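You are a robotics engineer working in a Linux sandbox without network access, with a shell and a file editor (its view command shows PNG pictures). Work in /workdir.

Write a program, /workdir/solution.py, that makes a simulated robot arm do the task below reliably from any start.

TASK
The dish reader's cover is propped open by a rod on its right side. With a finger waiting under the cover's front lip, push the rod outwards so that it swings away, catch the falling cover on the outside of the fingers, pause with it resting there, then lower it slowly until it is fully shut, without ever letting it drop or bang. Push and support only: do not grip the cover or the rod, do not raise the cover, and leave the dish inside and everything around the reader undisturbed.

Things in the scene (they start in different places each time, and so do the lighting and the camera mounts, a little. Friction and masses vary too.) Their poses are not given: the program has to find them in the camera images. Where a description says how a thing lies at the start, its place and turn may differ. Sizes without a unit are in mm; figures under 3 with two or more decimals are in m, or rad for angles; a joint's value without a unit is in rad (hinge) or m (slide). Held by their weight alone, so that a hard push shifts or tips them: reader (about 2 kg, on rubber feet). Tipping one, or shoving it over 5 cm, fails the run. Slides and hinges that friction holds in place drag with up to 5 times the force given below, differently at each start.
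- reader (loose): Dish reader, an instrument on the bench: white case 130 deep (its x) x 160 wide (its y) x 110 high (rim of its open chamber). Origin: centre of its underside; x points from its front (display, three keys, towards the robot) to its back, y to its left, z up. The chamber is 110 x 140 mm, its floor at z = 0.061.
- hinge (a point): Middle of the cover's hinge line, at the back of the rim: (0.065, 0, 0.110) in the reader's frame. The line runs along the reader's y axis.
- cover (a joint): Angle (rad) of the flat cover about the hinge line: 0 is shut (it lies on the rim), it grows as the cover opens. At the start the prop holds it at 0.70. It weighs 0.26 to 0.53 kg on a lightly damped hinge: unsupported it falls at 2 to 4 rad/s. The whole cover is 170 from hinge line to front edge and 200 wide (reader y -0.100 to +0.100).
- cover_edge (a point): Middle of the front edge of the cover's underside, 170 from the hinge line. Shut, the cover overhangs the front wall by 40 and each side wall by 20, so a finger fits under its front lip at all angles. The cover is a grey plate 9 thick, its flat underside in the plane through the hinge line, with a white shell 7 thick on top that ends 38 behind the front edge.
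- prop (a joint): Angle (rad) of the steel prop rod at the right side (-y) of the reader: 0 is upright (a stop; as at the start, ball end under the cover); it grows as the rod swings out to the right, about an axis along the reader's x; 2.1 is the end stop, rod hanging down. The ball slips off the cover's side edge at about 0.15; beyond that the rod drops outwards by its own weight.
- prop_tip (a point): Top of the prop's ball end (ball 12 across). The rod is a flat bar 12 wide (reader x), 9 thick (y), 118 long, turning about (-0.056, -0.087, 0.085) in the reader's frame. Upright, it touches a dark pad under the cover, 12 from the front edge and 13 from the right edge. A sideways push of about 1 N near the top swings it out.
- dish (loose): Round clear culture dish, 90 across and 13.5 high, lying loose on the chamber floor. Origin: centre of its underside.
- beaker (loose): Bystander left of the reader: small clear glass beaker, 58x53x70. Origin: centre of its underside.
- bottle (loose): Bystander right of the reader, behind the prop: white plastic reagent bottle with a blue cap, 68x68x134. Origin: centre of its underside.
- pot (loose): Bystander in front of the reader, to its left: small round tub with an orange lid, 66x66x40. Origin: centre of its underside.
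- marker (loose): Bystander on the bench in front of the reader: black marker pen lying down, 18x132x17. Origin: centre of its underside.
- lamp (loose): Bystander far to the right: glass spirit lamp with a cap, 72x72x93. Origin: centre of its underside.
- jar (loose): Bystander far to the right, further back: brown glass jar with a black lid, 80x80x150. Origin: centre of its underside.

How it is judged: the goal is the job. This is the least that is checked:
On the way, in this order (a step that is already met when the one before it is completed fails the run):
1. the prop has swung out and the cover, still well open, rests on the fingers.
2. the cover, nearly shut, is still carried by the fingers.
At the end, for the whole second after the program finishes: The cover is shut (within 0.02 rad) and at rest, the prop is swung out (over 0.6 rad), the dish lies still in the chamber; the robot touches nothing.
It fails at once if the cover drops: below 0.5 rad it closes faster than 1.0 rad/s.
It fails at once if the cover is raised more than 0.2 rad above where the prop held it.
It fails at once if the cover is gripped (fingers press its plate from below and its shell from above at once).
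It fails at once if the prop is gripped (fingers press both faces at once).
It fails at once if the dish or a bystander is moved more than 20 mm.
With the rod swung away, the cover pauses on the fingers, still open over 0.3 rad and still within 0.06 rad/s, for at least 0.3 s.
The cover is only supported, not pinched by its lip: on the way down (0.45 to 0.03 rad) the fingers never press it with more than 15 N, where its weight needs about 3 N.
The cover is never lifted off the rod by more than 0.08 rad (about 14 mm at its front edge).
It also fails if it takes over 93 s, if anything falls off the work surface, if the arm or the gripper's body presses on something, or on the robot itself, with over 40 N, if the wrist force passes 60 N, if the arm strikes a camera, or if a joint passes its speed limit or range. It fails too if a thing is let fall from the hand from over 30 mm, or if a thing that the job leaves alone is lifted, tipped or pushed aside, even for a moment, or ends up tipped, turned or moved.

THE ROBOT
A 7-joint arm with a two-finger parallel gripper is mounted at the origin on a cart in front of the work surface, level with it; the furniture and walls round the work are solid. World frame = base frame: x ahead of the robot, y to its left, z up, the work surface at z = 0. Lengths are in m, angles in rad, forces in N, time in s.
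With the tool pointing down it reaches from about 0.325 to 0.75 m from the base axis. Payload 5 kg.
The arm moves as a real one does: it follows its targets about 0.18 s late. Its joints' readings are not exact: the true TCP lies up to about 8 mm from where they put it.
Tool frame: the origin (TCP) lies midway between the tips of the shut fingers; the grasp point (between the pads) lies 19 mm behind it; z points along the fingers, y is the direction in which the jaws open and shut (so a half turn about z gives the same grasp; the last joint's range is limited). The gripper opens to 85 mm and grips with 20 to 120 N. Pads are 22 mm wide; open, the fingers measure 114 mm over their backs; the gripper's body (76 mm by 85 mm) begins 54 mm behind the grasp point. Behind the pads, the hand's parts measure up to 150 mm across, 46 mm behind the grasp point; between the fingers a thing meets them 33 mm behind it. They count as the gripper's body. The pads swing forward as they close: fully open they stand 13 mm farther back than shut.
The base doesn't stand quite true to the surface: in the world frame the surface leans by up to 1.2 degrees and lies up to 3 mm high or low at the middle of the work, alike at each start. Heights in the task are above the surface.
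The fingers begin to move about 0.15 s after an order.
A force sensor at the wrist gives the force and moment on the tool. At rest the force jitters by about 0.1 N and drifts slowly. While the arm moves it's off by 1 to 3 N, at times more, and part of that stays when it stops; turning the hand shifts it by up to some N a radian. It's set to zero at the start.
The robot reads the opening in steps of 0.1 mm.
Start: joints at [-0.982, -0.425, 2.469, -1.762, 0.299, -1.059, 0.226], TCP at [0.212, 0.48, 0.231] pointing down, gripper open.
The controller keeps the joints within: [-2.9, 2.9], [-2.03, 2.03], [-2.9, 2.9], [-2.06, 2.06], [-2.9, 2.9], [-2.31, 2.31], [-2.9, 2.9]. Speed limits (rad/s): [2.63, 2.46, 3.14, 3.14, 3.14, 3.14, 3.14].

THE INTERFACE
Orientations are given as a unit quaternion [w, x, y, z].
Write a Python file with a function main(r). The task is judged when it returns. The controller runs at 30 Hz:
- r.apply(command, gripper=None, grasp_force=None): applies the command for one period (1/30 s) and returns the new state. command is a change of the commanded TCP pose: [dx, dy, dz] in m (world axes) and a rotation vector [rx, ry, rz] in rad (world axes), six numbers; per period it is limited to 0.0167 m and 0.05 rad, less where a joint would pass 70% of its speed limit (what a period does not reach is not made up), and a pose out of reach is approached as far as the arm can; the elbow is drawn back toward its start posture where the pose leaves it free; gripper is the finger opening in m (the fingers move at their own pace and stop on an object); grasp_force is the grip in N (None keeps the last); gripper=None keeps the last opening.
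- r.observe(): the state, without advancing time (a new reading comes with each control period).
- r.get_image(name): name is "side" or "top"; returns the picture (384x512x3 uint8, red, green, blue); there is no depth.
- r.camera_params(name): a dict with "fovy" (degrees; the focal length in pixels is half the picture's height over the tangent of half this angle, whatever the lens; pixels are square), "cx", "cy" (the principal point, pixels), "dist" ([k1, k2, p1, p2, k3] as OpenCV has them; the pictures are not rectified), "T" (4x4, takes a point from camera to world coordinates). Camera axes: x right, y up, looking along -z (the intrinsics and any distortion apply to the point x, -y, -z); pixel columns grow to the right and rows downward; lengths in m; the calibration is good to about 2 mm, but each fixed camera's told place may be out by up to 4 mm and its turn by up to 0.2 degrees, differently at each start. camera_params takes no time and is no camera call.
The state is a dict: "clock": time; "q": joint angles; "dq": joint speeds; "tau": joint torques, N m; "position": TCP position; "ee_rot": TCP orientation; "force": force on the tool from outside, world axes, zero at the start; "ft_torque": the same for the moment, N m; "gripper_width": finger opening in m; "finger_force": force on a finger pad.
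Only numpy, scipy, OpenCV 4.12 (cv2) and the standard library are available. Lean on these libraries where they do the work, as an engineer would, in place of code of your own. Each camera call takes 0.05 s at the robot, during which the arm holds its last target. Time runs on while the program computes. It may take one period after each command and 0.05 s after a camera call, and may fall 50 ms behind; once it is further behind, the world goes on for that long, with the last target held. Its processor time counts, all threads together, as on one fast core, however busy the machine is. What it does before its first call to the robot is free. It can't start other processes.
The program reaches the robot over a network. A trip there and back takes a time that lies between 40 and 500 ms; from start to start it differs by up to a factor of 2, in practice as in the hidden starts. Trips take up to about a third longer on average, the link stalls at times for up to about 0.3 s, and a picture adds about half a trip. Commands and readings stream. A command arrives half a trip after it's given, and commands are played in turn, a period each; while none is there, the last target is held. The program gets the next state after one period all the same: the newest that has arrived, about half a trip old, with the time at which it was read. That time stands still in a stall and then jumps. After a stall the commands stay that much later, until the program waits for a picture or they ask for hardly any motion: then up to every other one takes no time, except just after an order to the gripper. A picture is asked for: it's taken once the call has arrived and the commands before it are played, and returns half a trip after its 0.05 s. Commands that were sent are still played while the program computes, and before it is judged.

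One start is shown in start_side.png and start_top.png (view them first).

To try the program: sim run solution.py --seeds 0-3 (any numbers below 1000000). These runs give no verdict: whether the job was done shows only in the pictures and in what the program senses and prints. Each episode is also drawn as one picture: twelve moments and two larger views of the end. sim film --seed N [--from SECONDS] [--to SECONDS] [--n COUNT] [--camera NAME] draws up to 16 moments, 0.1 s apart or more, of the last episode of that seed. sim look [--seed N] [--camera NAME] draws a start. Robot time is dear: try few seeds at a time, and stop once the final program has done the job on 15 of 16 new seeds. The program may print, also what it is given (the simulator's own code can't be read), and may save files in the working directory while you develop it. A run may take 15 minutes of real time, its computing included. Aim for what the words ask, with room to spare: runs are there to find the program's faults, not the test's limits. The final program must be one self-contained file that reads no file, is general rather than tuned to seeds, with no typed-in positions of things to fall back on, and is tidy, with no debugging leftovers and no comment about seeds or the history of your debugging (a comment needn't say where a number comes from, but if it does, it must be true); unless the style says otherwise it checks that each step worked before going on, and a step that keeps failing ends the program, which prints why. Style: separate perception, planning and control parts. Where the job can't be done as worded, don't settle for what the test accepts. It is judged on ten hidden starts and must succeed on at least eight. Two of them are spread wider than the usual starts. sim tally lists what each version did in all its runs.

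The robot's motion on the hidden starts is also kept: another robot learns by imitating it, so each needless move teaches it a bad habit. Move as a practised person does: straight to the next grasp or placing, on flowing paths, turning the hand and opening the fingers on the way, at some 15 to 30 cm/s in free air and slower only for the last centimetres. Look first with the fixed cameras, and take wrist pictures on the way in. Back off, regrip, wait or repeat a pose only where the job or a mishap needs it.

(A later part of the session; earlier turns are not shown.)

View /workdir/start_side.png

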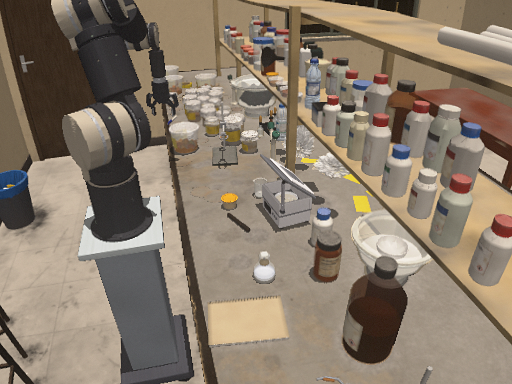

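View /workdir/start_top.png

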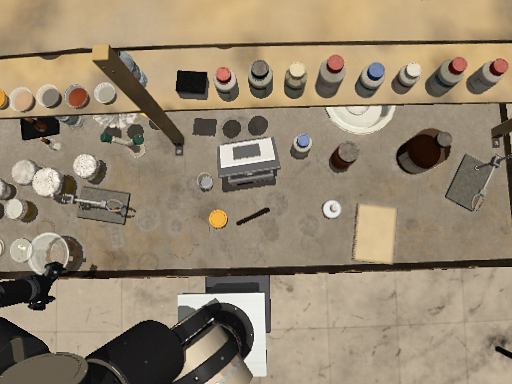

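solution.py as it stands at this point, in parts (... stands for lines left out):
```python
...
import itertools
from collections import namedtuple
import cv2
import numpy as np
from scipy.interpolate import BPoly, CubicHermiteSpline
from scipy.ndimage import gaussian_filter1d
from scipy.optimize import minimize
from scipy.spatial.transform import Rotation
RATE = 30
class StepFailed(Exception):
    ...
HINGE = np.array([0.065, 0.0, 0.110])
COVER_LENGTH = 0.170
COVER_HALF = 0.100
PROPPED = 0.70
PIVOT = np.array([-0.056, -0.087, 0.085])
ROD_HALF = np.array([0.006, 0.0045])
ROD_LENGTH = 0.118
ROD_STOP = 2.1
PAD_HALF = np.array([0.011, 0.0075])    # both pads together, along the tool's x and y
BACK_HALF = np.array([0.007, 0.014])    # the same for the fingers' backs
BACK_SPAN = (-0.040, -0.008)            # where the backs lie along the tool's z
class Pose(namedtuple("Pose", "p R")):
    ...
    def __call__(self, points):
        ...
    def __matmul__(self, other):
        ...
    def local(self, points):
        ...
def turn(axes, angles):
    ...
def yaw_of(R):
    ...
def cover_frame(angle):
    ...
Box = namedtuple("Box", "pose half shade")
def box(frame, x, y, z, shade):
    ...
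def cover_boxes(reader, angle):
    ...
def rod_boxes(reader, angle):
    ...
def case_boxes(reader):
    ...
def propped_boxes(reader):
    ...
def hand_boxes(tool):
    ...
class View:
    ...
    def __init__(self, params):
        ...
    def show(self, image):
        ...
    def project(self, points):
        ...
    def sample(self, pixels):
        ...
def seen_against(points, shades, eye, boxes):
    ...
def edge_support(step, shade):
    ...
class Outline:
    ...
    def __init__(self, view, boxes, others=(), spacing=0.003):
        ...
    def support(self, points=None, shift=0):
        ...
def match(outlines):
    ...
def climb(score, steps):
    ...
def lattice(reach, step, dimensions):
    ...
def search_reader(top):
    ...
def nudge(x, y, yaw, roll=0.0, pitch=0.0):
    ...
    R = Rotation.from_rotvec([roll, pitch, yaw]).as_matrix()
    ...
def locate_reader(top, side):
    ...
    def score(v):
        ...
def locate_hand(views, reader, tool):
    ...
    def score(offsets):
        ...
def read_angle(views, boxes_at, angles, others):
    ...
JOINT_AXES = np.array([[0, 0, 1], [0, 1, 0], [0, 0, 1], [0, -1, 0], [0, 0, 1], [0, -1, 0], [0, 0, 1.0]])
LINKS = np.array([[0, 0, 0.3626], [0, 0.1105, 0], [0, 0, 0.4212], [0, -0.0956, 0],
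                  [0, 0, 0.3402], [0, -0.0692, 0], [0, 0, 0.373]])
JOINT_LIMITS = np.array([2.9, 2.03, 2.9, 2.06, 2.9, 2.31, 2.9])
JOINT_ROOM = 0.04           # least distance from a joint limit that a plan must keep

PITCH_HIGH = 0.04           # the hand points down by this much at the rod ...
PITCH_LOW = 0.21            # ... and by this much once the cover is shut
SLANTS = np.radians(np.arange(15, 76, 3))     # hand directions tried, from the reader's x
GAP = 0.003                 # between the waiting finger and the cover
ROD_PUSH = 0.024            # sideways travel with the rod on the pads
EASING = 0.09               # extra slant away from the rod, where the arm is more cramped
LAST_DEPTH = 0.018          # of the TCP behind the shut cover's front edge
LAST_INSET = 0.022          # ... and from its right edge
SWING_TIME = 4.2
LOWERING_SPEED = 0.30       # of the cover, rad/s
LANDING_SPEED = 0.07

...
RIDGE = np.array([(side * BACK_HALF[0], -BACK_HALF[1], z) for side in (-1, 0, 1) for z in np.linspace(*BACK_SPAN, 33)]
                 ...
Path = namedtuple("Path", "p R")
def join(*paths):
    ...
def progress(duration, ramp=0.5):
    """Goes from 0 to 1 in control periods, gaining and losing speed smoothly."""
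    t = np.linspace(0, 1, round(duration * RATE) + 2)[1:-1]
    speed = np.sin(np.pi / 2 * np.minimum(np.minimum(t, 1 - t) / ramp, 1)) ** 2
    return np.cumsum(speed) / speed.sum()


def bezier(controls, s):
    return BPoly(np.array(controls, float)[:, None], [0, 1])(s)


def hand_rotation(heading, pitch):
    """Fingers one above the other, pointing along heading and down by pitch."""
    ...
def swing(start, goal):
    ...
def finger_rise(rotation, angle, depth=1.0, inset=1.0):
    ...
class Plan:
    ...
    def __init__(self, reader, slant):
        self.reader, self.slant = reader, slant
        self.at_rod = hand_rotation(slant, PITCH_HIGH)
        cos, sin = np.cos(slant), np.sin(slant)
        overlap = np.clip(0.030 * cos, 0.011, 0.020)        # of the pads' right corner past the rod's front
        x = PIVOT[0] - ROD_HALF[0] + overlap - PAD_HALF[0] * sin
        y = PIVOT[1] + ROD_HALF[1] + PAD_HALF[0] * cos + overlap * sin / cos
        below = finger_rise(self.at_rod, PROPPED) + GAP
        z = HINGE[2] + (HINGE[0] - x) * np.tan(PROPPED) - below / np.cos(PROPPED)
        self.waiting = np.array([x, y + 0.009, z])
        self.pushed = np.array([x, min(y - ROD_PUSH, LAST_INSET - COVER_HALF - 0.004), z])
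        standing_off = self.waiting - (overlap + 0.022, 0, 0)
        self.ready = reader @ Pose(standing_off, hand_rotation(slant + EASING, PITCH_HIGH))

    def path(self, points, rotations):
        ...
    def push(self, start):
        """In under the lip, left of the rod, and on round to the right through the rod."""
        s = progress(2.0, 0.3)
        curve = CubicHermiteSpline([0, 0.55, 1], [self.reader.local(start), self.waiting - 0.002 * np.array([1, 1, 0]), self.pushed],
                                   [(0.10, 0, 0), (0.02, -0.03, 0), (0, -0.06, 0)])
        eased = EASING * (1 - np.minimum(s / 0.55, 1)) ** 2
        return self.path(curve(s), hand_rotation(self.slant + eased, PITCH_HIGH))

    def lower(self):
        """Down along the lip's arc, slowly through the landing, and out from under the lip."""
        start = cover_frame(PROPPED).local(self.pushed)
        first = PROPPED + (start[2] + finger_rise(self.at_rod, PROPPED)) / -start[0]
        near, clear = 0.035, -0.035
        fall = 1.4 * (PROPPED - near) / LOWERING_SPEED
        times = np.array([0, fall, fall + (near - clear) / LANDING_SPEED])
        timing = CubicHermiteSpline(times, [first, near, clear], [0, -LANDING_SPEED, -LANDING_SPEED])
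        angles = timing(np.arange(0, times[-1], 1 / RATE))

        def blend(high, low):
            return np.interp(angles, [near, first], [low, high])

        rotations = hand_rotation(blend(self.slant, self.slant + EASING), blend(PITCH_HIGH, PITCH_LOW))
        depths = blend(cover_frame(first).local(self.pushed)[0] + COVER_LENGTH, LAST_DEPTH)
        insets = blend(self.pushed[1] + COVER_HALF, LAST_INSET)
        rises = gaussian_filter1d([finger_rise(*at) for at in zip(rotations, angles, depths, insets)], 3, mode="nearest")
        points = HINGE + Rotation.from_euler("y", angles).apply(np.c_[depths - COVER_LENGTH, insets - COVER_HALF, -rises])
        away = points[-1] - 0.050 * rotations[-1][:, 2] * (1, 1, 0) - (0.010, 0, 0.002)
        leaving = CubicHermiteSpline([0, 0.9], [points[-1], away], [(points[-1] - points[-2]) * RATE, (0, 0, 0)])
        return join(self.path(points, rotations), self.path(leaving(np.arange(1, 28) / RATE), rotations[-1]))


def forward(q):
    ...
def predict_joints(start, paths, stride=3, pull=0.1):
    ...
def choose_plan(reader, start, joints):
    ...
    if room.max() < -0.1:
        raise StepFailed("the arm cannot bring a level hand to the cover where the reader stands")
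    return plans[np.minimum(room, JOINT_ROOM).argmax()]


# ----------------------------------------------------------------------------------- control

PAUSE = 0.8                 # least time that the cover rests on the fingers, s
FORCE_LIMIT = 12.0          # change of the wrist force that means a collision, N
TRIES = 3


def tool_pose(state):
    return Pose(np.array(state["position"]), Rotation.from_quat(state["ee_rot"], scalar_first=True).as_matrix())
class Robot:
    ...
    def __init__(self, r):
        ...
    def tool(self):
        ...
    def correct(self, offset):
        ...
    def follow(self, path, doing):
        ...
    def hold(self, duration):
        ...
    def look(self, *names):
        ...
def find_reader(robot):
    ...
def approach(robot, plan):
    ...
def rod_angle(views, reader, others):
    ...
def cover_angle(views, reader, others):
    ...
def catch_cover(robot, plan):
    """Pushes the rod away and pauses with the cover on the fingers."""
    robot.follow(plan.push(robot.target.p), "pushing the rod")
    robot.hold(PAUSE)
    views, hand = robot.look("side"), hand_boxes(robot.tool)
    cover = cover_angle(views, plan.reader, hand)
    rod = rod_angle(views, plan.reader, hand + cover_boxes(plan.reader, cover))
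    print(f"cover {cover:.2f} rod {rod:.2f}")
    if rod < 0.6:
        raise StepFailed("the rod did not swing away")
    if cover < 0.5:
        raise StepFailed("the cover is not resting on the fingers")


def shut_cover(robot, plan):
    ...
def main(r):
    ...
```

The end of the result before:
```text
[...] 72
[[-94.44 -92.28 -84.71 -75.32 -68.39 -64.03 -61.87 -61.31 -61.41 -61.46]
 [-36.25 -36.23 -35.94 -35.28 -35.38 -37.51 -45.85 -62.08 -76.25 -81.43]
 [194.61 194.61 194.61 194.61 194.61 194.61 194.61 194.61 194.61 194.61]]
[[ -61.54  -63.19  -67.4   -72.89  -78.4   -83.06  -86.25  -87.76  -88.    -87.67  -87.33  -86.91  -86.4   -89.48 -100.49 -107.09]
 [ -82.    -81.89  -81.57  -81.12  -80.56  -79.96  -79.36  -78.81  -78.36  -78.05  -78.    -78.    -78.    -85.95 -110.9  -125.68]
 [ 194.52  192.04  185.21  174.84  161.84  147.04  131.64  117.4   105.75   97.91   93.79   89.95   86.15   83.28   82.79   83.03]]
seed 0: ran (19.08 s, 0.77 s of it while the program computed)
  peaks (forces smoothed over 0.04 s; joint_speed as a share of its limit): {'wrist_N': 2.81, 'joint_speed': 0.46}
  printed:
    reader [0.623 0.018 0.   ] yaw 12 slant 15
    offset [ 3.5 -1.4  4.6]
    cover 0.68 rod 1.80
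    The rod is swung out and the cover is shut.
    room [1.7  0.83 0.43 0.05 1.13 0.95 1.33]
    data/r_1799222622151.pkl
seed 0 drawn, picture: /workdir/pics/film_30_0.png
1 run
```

```bash
cd /workdir; cat > an.py <<'E'
from solution import *
import sys,pickle,glob
np.set_printoptions(suppress=True,linewidth=200,precision=2)
def load(f):
    L=pickle.load(open(f,'rb'));V={n:View(L['C'][n]) for n in L['C']}
    for n,im,s,k in L['I'][:2]:V[n].show(im)
    rd=locate_reader(V['top'],V['side']);return L,V,rd
def crop(v,im,at,half=40,zoom=5,O=()):
    c=v.project(at).astype(int)-half
    o=cv2.warpAffine(im[...,::-1].copy(),np.array([[zoom,0,-c[0]*zoom],[0,zoom,-c[1]*zoom]],float),(2*half*zoom,)*2,flags=cv2.INTER_CUBIC)
    for q in O:
        for u in (v.project(q.points)-c)*zoom: cv2.circle(o,tuple(np.rint(u).astype(int)),1,(0,0,255),-1)
    return o
if __name__=='__main__':
  n=int(sys.argv[1]);rows=[]
  for f in sorted(glob.glob('data/r_*'))[-n:]:
    L,V,rd=load(f);off=L['off'];A=[];print(f,'slant %.0f'%np.degrees(L['plan'][1]),'off',off*1e3)
    for i,(nm,im,s,k) in enumerate(L['I']):
        if i<2:continue
        v=V[nm];v.show(im);T=tool_pose(s);T=Pose(T.p+off,T.R);H=hand_boxes(T)
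        An=np.arange(-.05,.8,.004);m=np.array([match([Outline(v,cover_boxes(rd,a),H)]) for a in An]);a=An[m.argmax()]
        Rn=np.linspace(0,2.1,22);mr=np.array([match([Outline(v,rod_boxes(rd,b),H+cover_boxes(rd,a))]) for b in Rn])
        print(' ',nm,'t %.1f'%s['clock'],'cover %.3f (%.2f)'%(a,m.max()),'F',s['force'],'rod',(mr*100).astype(int))
        A.append(crop(v,im,rd([-.06,-.07,.14]),O=[Outline(v,H,spacing=.008)] if i<4 else []))
    A=(A+[A[0]*0]*4)[:4];rows.append(np.hstack(A))
    if len(sys.argv)>2:
        for c,s in L['S'][128::3]: print('%.2f'%s['clock'],rd.local(s['position']+off)*1e3,s['force']@rd.R,s['q'][3].round(2))
  cv2.imwrite('z.png',np.vstack(rows))
E
python3 an.py 1 v; sim film --seed 0 --from 9 --to 18 --n 16
```

View /workdir/z.png

View /workdir/pics/film_30_0.png

```text
data/r_1799222622151.pkl slant 15 off [ 3.5  -1.4   4.63]
  top t 6.9 cover 0.706 (0.44) F [ 0.88 -3.5   1.01] rod [19 16  6 10  4  2  5  3  1  1  1  1  2  2  2  2  2  2  2  2  2  2]
  side t 7.6 cover 0.698 (0.42) F [ 0.77 -3.49  0.78] rod [47 29 10 10 11 12  8  7 14 12  8 29 17 14 14 16 12 15 13  7  6  7]
  side t 11.4 cover 0.682 (0.40) F [-0.45 -2.65 -0.6 ] rod [17 21 17 15 13 17 12 10 15 11  4 24 12  8  7 12 12 22 24  6 12 22]
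  side t 17.4 cover -0.002 (0.48) F [ 0.93 -3.68  0.62] rod [16 17 20 19 23 22 16 19 30  5  5 24 13 13 12 16 16 21 12  1  7 16]
6.04 [-104.73  -37.12  210.49] [ 1.52 -4.28  1.52] -1.97
6.12 [-98.72 -43.01 204.22] [ 0.05 -3.01  0.95] -1.97
7.87 [-83.62 -59.45 193.25] [ 0.01 -3.64  0.7 ] -1.97
7.97 [-83.62 -59.45 193.25] [-0.02 -3.65  0.66] -1.97
8.07 [-83.62 -59.45 193.25] [ 0.15 -3.54  0.7 ] -1.97
8.15 [-83.62 -59.45 193.24] [ 0.07 -3.52  0.74] -1.97
8.27 [-83.62 -59.46 193.25] [ 0.04 -3.52  0.7 ] -1.97
8.37 [-83.62 -59.46 193.24] [-0.01 -3.73  0.65] -1.97
8.47 [-83.4  -59.84 193.14] [-0.42 -3.61  0.71] -1.97
8.57 [-82.38 -60.99 193.21] [ 0.06 -4.06  0.22] -1.97
8.67 [-80.58 -61.15 193.3 ] [-0.24 -4.51  0.16] -1.97
8.76 [-77.41 -60.63 193.25] [ 1.23 -3.7   0.88] -1.98
8.87 [-72.24 -59.47 192.85] [-0.72 -3.7  -0.12] -1.99
8.97 [-66.97 -58.09 192.1 ] [-0.88 -4.8   1.75] -2.0
9.03 [-64.12 -57.31 191.55] [-0.21 -3.98  1.61] -2.0
9.12 [-59.46 -56.76 190.59] [ 0.14 -4.06  1.34] -2.01
9.27 [-53.66 -56.66 189.42] [ 0.52 -4.04  0.7 ] -2.01
9.36 [-50.76 -56.98 188.88] [ 0.29 -3.48  0.78] -2.01
9.45 [-48.74 -57.81 188.52] [-0.07 -3.5   1.14] -2.01
9.56 [-46.76 -60.7  188.19] [ 0.23 -3.85  0.51] -2.0
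9.68 [-45.19 -65.   188.16] [ 0.33 -4.33  1.43] -1.99
9.78 [-44.72 -69.68 188.44] [-1.36 -2.3  -0.18] -1.98
9.85 [-44.48 -73.88 188.76] [-1.17 -2.75  0.24] -1.97
9.97 [-44.51 -80.5  188.94] [-1.87 -2.31 -0.57] -1.95
10.07 [-44.77 -84.48 188.63] [-0.75 -2.3  -1.02] -1.94
10.15 [-44.86 -87.11 188.51] [-0.73 -2.18 -0.95] -1.94
10.27 [-44.86 -89.14 188.44] [-1.42 -2.84 -0.69] -1.93
10.38 [-44.83 -89.87 188.41] [-1.18 -2.87 -0.63] -1.93
10.43 [-44.82 -90.   188.41] [-1.01 -2.68 -0.45] -1.93
10.57 [-44.81 -90.15 188.41] [-1.21 -2.65 -0.53] -1.93
11.54 [-44.84 -90.52 188.44] [-0.97 -2.67 -0.66] -1.93
11.65 [-44.84 -90.52 188.44] [-0.93 -2.52 -0.52] -1.93
11.73 [-44.85 -90.53 188.44] [-0.87 -2.62 -0.6 ] -1.93
11.84 [-44.84 -90.52 188.44] [-1.02 -2.68 -0.58] -1.93
11.96 [-44.85 -90.53 188.44] [-0.89 -2.64 -0.59] -1.93
12.05 [-44.84 -90.52 188.44] [-1.02 -2.58 -0.61] -1.93
12.14 [-44.92 -90.46 188.39] [-0.65 -2.96 -0.67] -1.93
12.22 [-45.14 -90.45 188.23] [-0.53 -3.09 -0.53] -1.93
12.36 [-46.03 -90.4  187.37] [ 0.11 -3.03 -1.21] -1.93
12.43 [-46.72 -90.36 186.73] [-0.38 -3.41 -0.79] -1.93
12.56 [-48.11 -90.18 185.41] [ 0.2  -3.58 -0.86] -1.93
12.65 [-49.42 -89.95 184.  ] [-0.14 -4.35 -0.55] -1.93
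12.70 [-50.25 -89.77 183.05] [-0.62 -5.38 -0.73] -1.93
12.84 [-52.91 -89.16 179.93] [-0.87 -4.5  -0.47] -1.93
12.95 [-55.13 -88.67 177.25] [-0.43 -5.25 -0.26] -1.93
13.06 [-57.49 -88.17 174.32] [-0.09 -4.58 -0.55] -1.93
13.14 [-59.36 -87.78 171.87] [ 0.01 -5.4  -0.64] -1.93
13.22 [-61.27 -87.38 169.25] [-0.33 -4.85 -0.91] -1.92
13.31 [-63.13 -86.97 166.56] [ 0.14 -5.   -1.22] -1.92
13.46 [-66.49 -86.16 161.34] [-0.05 -4.23  0.14] -1.92
13.53 [-68.17 -85.75 158.53] [-0.14 -3.53 -1.52] -1.92
13.64 [-70.45 -85.24 154.51] [-0.52 -4.54 -1.41] -1.92
13.74 [-72.45 -84.8  150.78] [-0.41 -4.32 -0.73] -1.91
13.86 [-74.71 -84.18 146.1 ] [-0.69 -4.64 -0.92] -1.91
13.94 [-76.17 -83.48 142.63] [-1.12 -4.97 -0.82] -1.91
14.01 [-77.26 -82.89 139.85] [-0.66 -5.09 -0.02] -1.91
14.16 [-79.77 -82.14 133.43] [ 0.81 -3.45 -0.98] -1.9
14.22 [-80.97 -82.   130.48] [ 1.16 -3.98 -1.47] -1.9
14.35 [-82.48 -81.47 125.52] [ 0.07 -4.98 -1.01] -1.9
14.46 [-83.53 -80.87 121.3 ] [-0.05 -5.19 -1.12] -1.89
14.53 [-84.24 -80.47 118.3 ] [ 0.49 -4.58 -0.63] -1.89
14.66 [-85.26 -79.83 113.42] [-0.61 -5.06 -1.1 ] -1.89
14.74 [-85.82 -79.45 110.38] [-0.37 -5.23 -1.09] -1.89
14.86 [-86.43 -79.01 106.55] [-0.67 -5.24 -1.66] -1.89
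14.95 [-86.8  -78.73 103.91] [-0.39 -5.31 -1.2 ] -1.89
15.03 [-87.04 -78.53 102.02] [-0.43 -5.3  -1.44] -1.89
15.13 [-87.28 -78.33  99.7 ] [-0.91 -4.69 -1.1 ] -1.89
15.26 [-87.3  -78.44  97.72] [-1.03 -4.59 -1.18] -1.89
15.36 [-87.22 -78.56  96.41] [-1.71 -4.21 -1.25] -1.89
15.45 [-87.23 -78.43  95.17] [-1.39 -4.26 -0.7 ] -1.89
15.52 [-87.23 -78.34  94.25] [-2.07 -4.73 -0.97] -1.89
15.65 [-87.15 -78.16  92.48] [-1.09 -5.53 -1.24] -1.89
15.75 [-87.03 -78.06  91.25] [-1.06 -5.02 -1.12] -1.89
15.86 [-86.89 -78.    89.99] [-1.64 -4.41 -1.34] -1.89
15.95 [-86.7  -77.96  89.07] [ 0.2  -3.4   0.57] -1.89
16.06 [-86.44 -77.9   87.88] [ 0.55 -4.    0.87] -1.89
16.16 [-86.33 -77.91  86.62] [ 0.17 -3.71  0.76] -1.89
16.26 [-86.64 -77.85  85.5 ] [ 0.5  -3.92  0.55] -1.89
16.34 [-88.24 -77.96  84.75] [ 0.72 -4.13  0.75] -1.89
16.40 [-90.48 -78.49  84.28] [-0.57 -4.02  1.14] -1.89
16.52 [-97.4  -80.89  83.3 ] [ 0.41 -2.5   1.08] -1.9
16.66 [-109.01  -85.13   83.07] [-0.02 -3.43  1.21] -1.9
picture: /workdir/pics/part_0_0.png
```

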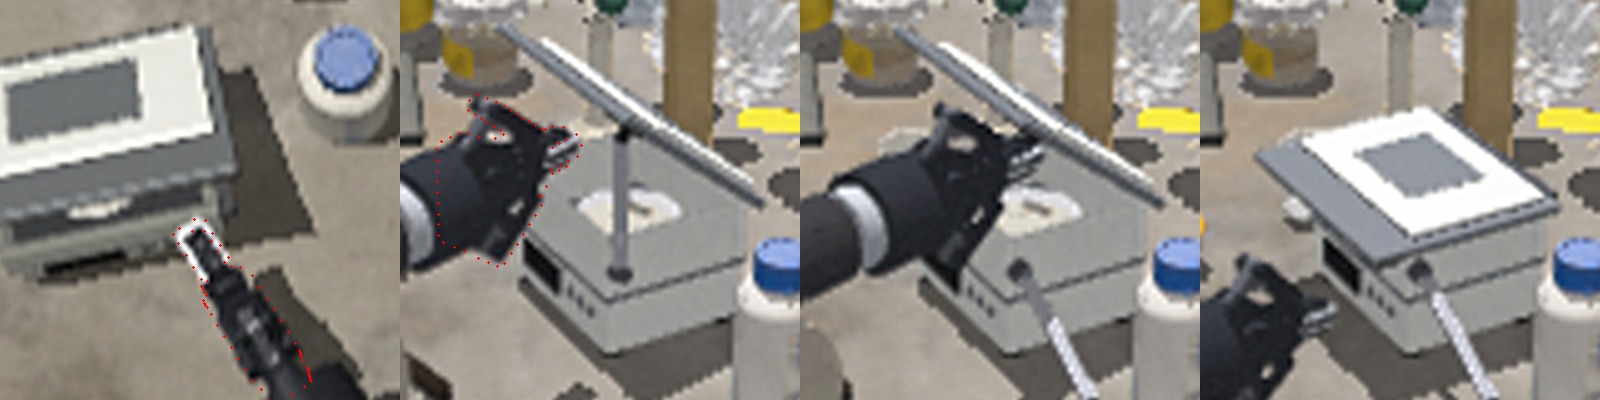

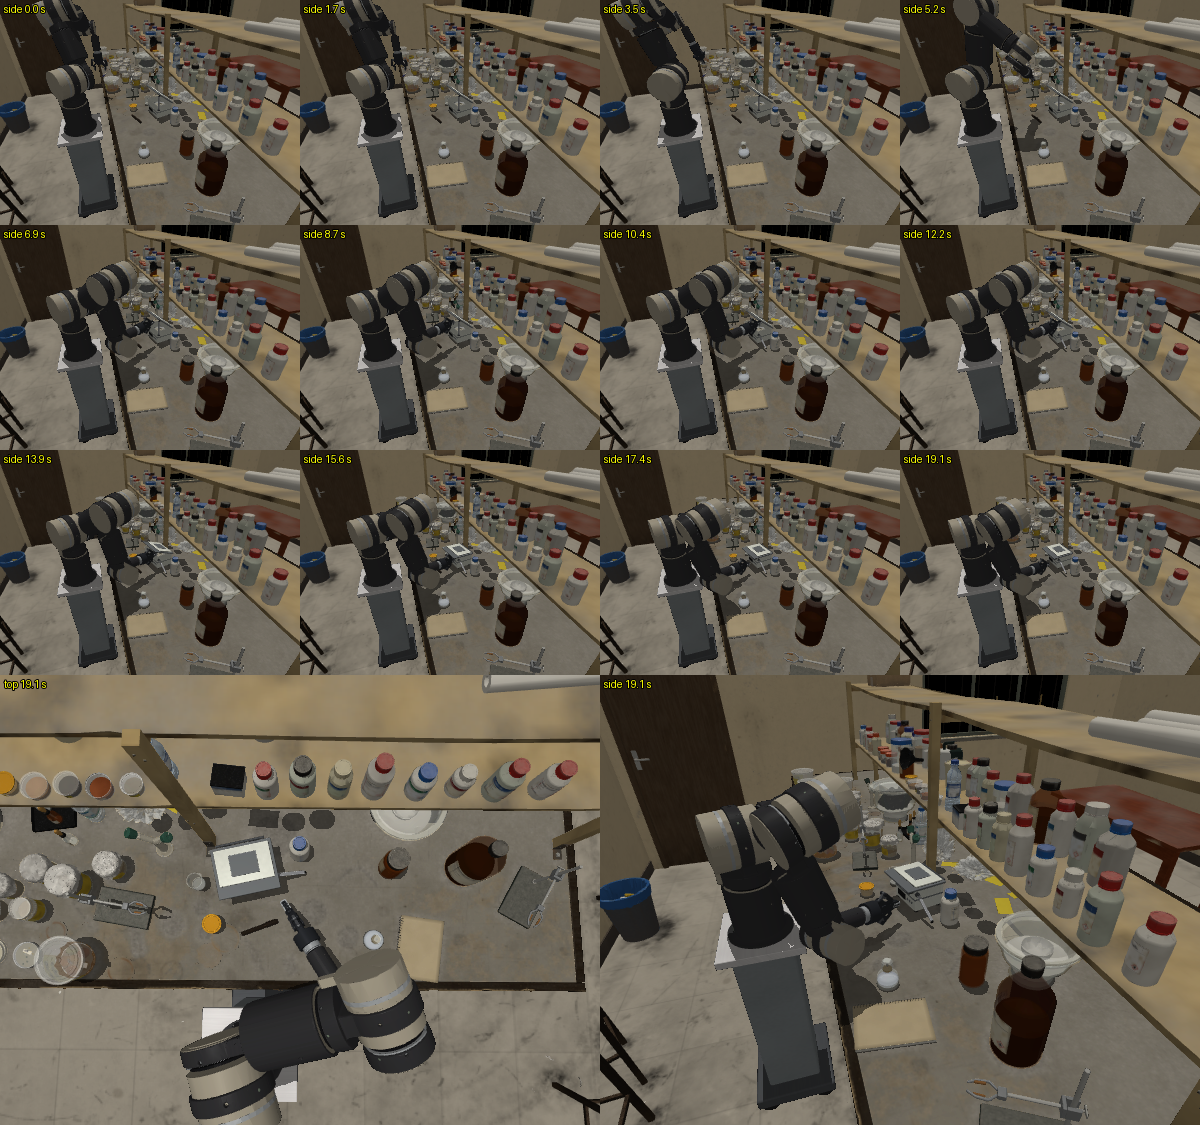

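```bash
cd /workdir; python3 - <<'E'
s=open('solution.py').read()
s=s.replace("""        self.ready = reader @ Pose(standing_off, hand_rotation(slant + EASING, PITCH_HIGH))""","""        self.ready = reader @ Pose(standing_off, hand_rotation(slant + self.easing, PITCH_HIGH))""")
s=s.replace("        overlap = np.clip(","        self.easing = EASING * sin\n        overlap = np.clip(").replace("EASING = 0.09 ","EASING = 0.10 ")
s=s.replace("self.slant + EASING","self.slant + self.easing")
a=s.index("        s = progress(2.0, 0.3)");b=s.index("    def lower")
s=s[:a]+'''        s = progress(2.0, 0.3)
        stations = [self.reader.local(self.ready.p), self.waiting - (0.002, 0.002, 0), self.pushed]
        curve = CubicHermiteSpline([0, 0.55, 1], stations, [(0.10, 0, 0), (0.02, -0.02, 0), (0, -0.06, 0)])
        astray = np.outer(fade(s / 0.4), self.reader.local(start) - stations[0])
        return self.path(curve(s) + astray, hand_rotation(self.slant + self.easing * fade(s / 0.55), PITCH_HIGH))

'''+s[b:]
s=s.replace('''def bezier(''','''def fade(s):
    """From 1 at s = 0 to a smooth stop at 0 from s = 1 on."""
    return (1 - np.minimum(s, 1)) ** 2


def bezier(''')
s=s.replace("robot.hold(PAUSE)","robot.hold(0.3)")
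s=s.replace("""    if rod < 0.6:
        raise StepFailed("the rod did not swing away")
""","""    since = robot.state["clock"]
    while robot.state["clock"] < since + PAUSE:
        robot.hold(1 / RATE)
""").replace("PAUSE = 0.8 ","PAUSE = 0.5 ")
open('solution.py','w').write(s)
E
for i in $(seq 6 17); do sim look --seed $i --camera top >/dev/null; done; python3 -c "
import cv2,numpy as np
A=[cv2.imread('pics/look_%d.png'%i)[90:250,120:360].copy() for i in range(6,18)]
for i,a in enumerate(A):cv2.putText(a,str(i+6),(5,150),0,.7,(0,0,255),2)
cv2.imwrite('z.png',np.vstack([np.hstack(A[i:i+4]) for i in (0,4,8)]))"
```

View /workdir/z.png

```text
[ WARN:0@0.071] global loadsave.cpp:275 findDecoder imread_('pics/look_15.png'): can't open/read file: check file path/integrity
Traceback (most recent call last):
  File "<string>", line 3, in <module>
    A=[cv2.imread('pics/look_%d.png'%i)[90:250,120:360].copy() for i in range(6,18)]
       ~~~~~~~~~~~~~~~~~~~~~~~~~~~~~~~~^^^^^^^^^^^^^^^^
TypeError: 'NoneType' object is not subscriptable
```

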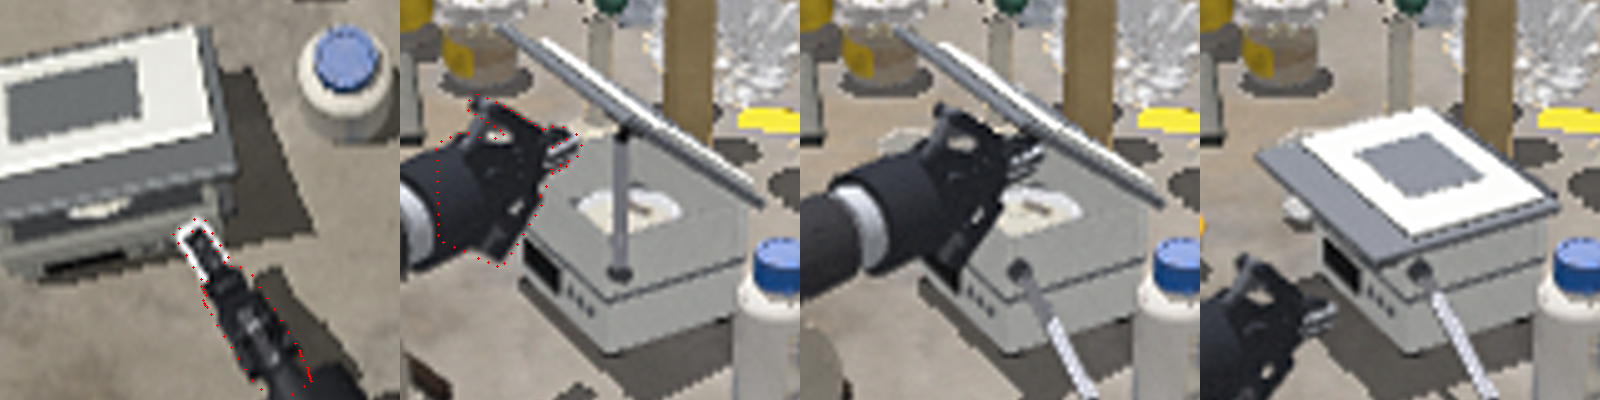

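```bash
cd /workdir; python3 -c "
import cv2,numpy as np
A=[cv2.imread('pics/look_%d.png'%i)[90:250,120:360].copy() for i in range(3,15)]
for i,a in enumerate(A):cv2.putText(a,str(i+6),(5,150),0,.7,(0,0,255),2)
cv2.imwrite('z.png',np.vstack([np.hstack(A[i:i+4]) for i in (0,4,8)]))"
```

View /workdir/z.png

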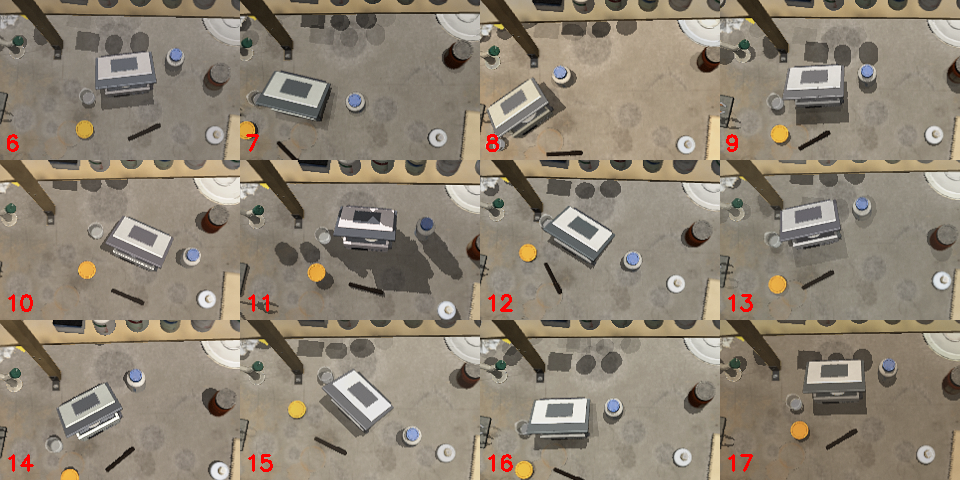

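```bash
cd /workdir; cat solution.py harness.py > dev.py; sim run dev.py --seeds 7,8,10,11,14,15; python3 an.py 6
```

View /workdir/z.png

```text
seed 7: ran (19.42 s, 0.81 s of it while the program computed)
  peaks (forces smoothed over 0.04 s; joint_speed as a share of its limit): {'wrist_N': 4.62, 'joint_speed': 0.45}
  printed:
    reader [0.512 0.092 0.   ] yaw -14 slant 69
    offset [ 1.  -1.5  7.6]
    cover 0.68 rod 1.00
    The rod is swung out and the cover is shut.
    room [1.82 0.84 0.43 0.06 1.56 0.75 1.27]
    data/r_1799222779955.pkl
seed 8: ran (19.75 s, 0.86 s of it while the program computed)
  peaks (forces smoothed over 0.04 s; joint_speed as a share of its limit): {'wrist_N': 2.13, 'joint_speed': 0.46}
  printed:
    reader [0.489 0.17  0.   ] yaw 34 slant 18
    offset [-1.2 -2.4  5.7]
    cover 0.66 rod 0.00
    The rod is swung out and the cover is shut.
    room [1.92 0.81 0.43 0.03 1.41 0.81 1.26]
    data/r_1799222782123.pkl
seed 10: ran (19.67 s, 0.85 s of it while the program computed)
  peaks (forces smoothed over 0.04 s; joint_speed as a share of its limit): {'wrist_N': 2.91, 'joint_speed': 0.48}
  printed:
    reader [ 0.56  -0.189  0.   ] yaw -25 slant 39
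    offset [0.5 1.8 3.6]
    cover 0.68 rod 0.30
    The rod is swung out and the cover is shut.
    room [1.43 0.81 0.43 0.05 1.26 0.79 1.24]
    data/r_1799222778271.pkl
seed 11: ran (18.06 s, 0.84 s of it while the program computed)
  peaks (forces smoothed over 0.04 s; joint_speed as a share of its limit): {'wrist_N': 3.14, 'joint_speed': 0.47}
  printed:
    reader [ 0.637 -0.117  0.   ] yaw -4 slant 21
    offset [-5.5 -2.6  5.1]
    cover 0.68 rod 0.70
    The rod is swung out and the cover is shut.
    room [1.52 0.82 0.43 0.05 1.1  0.94 1.34]
    data/r_1799222780795.pkl
seed 14: ran (17.92 s, 0.66 s of it while the program computed)
  peaks (forces smoothed over 0.04 s; joint_speed as a share of its limit): {'wrist_N': 2.87, 'joint_speed': 0.43}
  printed:
    reader [0.552 0.008 0.   ] yaw 27 slant 15
    offset [-1.   3.2  3.6]
    cover 0.68 rod 0.10
    The rod is swung out and the cover is shut.
    room [1.28 0.81 0.43 0.12 1.7  0.88 1.5 ]
    data/r_1799222801984.pkl
seed 15: ran (18.65 s, 0.73 s of it while the program computed)
  peaks (forces smoothed over 0.04 s; joint_speed as a share of its limit): {'wrist_N': 5.92, 'joint_speed': 0.46}
  printed:
    reader [ 0.57 -0.09  0.  ] yaw -44 slant 75
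    offset [-1.7  0.7  7.9]
    cover 0.66 rod 1.80
    The rod is swung out and the cover is shut.
    room [1.63 0.81 0.43 0.05 1.34 0.79 1.28]
    data/r_1799222806205.pkl
seed 7 drawn, picture: /workdir/pics/film_36_7.png
seed 8 drawn, picture: /workdir/pics/film_36_8.png
seed 10 drawn, picture: /workdir/pics/film_36_10.png
seed 11 drawn, picture: /workdir/pics/film_36_11.png
seed 14 drawn, picture: /workdir/pics/film_36_14.png
seed 15 drawn, picture: /workdir/pics/film_36_15.png
6 run
data/r_1799222778271.pkl slant 39 off [0.54 1.84 3.59]
  top t 7.2 cover 0.690 (0.44) F [ 0.94 -0.09  0.6 ] rod [58 40  7 12  7  7  5  5  4  3  3  2  2  2  2  2  1  1  1  1  2  2]
  side t 8.0 cover 0.702 (0.45) F [0.82 0.03 1.07] rod [27 19 11 14 12 11 10  9 10 13  7 30  8 12 13 12 11 11 10 10  9  8]
  side t 11.3 cover 0.674 (0.44) F [ 0.74  1.45 -0.48] rod [15 15 14 17 12 10  9  8 10  5  3  7  9  9 14  5  0 -1 -4 -8 -1  5]
  side t 18.0 cover -0.002 (0.40) F [ 1.14 -0.13  0.84] rod [14 14 14 15 16 17 18 14 18 14 15 13 13 12 10  3  1  0 -4 -8 -1  5]
data/r_1799222779955.pkl slant 69 off [ 1.04 -1.54  7.59]
  top t 7.1 cover 0.702 (0.49) F [-0.67 -1.21 -0.9 ] rod [26 11 37 16 12  7  9  7  7  7  6  6  5  3  2  3  3  3  3  4  5  6]
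  side t 7.9 cover 0.694 (0.45) F [-0.54 -1.16 -0.86] rod [38 33 28 29 30 33 30 28 27 29 17 13 13 11 12  8  9  9 11 13 15 16]
  side t 11.2 cover 0.674 (0.44) F [-1.06 -0.42 -1.59] rod [23 23 14 16 22 14 11 18 21 28 41 14  9  5  8  6  4  3  3  6  8  9]
  side t 17.8 cover -0.006 (0.38) F [-0.42 -1.07 -0.98] rod [  5   6   6   5   6   7   6   4  12  22  39  -9  -1  -8  -8 -10  -8  -8  -8  -9   1  10]
data/r_1799222780795.pkl slant 21 off [-5.5  -2.57  5.09]
  top t 6.5 cover 0.706 (0.45) F [-1.62  0.9  -1.59] rod [38 25  7  7  3  6  6 10  4  0  0  1  3  4  5  3  2  1  0  3  7  7]
  side t 7.1 cover 0.698 (0.45) F [-1.46  0.82 -1.33] rod [29 18 10 11 11 22  2 27  7 16 12 34 14 12 11 16 11 10  9  9  8  8]
  side t 10.2 cover 0.674 (0.44) F [-1.94  1.98 -2.47] rod [17 20 19 17  9 23  5 29  8 10  0 23  4  3  4 16 15 14 11  7 12 18]
  side t 16.5 cover 0.002 (0.51) F [-1.33  0.49 -1.2 ] rod [26 24 24 22 21 19 12 13 33  0  0 23  4  3  4 16 15 14 10  7 12 18]
data/r_1799222782123.pkl slant 18 off [-1.18 -2.37  5.68]
  top t 7.3 cover 0.702 (0.40) F [-0.8   1.85 -0.72] rod [44 18  9 20  6  6  7  5  5  5  4  4  4  4  4  3  3  3  4  4  4  4]
  side t 8.1 cover 0.682 (0.46) F [-0.8   1.92 -0.14] rod [26 19 12 14 13  8  7  5 10  7 11 12 10  7  8 19 11  7  8  6  7  8]
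  side t 11.5 cover 0.666 (0.41) F [-2.01  2.67 -1.72] rod [22 21  9 16 19 12 10  8 13  8 12 12  9  6  6 19 11  9 12  5  0 10]
  side t 18.1 cover -0.010 (0.34) F [-0.44  2.09 -0.25] rod [15 15 11  8  7 11 13 19 20  6 10 11 10  8  5 15 11  8 12  4  0 10]
data/r_1799222801984.pkl slant 15 off [-0.98  3.23  3.62]
  top t 6.4 cover 0.706 (0.50) F [0.2  0.69 0.35] rod [49 28  9  7  7  7  7  5  4  3  3  3  2  1  1  2  2  2  3  3  4  4]
  side t 7.0 cover 0.698 (0.48) F [-0.06  0.56  0.19] rod [39 22  5  4  8 13 12  4  7  5 22 17 18 17 15 11 12 11 12 11 10  8]
  side t 10.0 cover 0.682 (0.38) F [-0.89  1.34 -1.38] rod [21 23 10  6 15 20 15  7 10  5 20 15 15 14 14 11 13 14 15  9  6 12]
  side t 16.4 cover -0.006 (0.44) F [0.21 0.81 0.1 ] rod [ 6  7  8 14 15 16 13 20  5  3 20 16 16 15 15  8 10 12 13  6  3  9]
data/r_1799222806205.pkl slant 75 off [-1.68  0.7   7.95]
  top t 6.6 cover 0.698 (0.51) F [-0.23 -0.84  0.1 ] rod [34 42 -2  4  4  4  2  1  3  3  2  3  3  4  4  4  4  4  4  4  3  2]
  side t 7.4 cover 0.698 (0.44) F [ 0.02 -1.19  0.21] rod [38 21  8  5  7  6  5  5 27 24 17 15  4 17 32 36 10  8  6  6  7 10]
  side t 10.5 cover 0.658 (0.42) F [ 0.01  0.19 -0.51] rod [10  8  5  8 10  7 10  9 10 10  7  8  2  0  3  0  9 14 18  2 -1  7]
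  side t 17.0 cover -0.006 (0.44) F [ 0.18 -1.19  0.51] rod [15 15 15 13 18 14  9 11 26 13 14  9 15  3  2  4 14 26 16  3  1  8]
```

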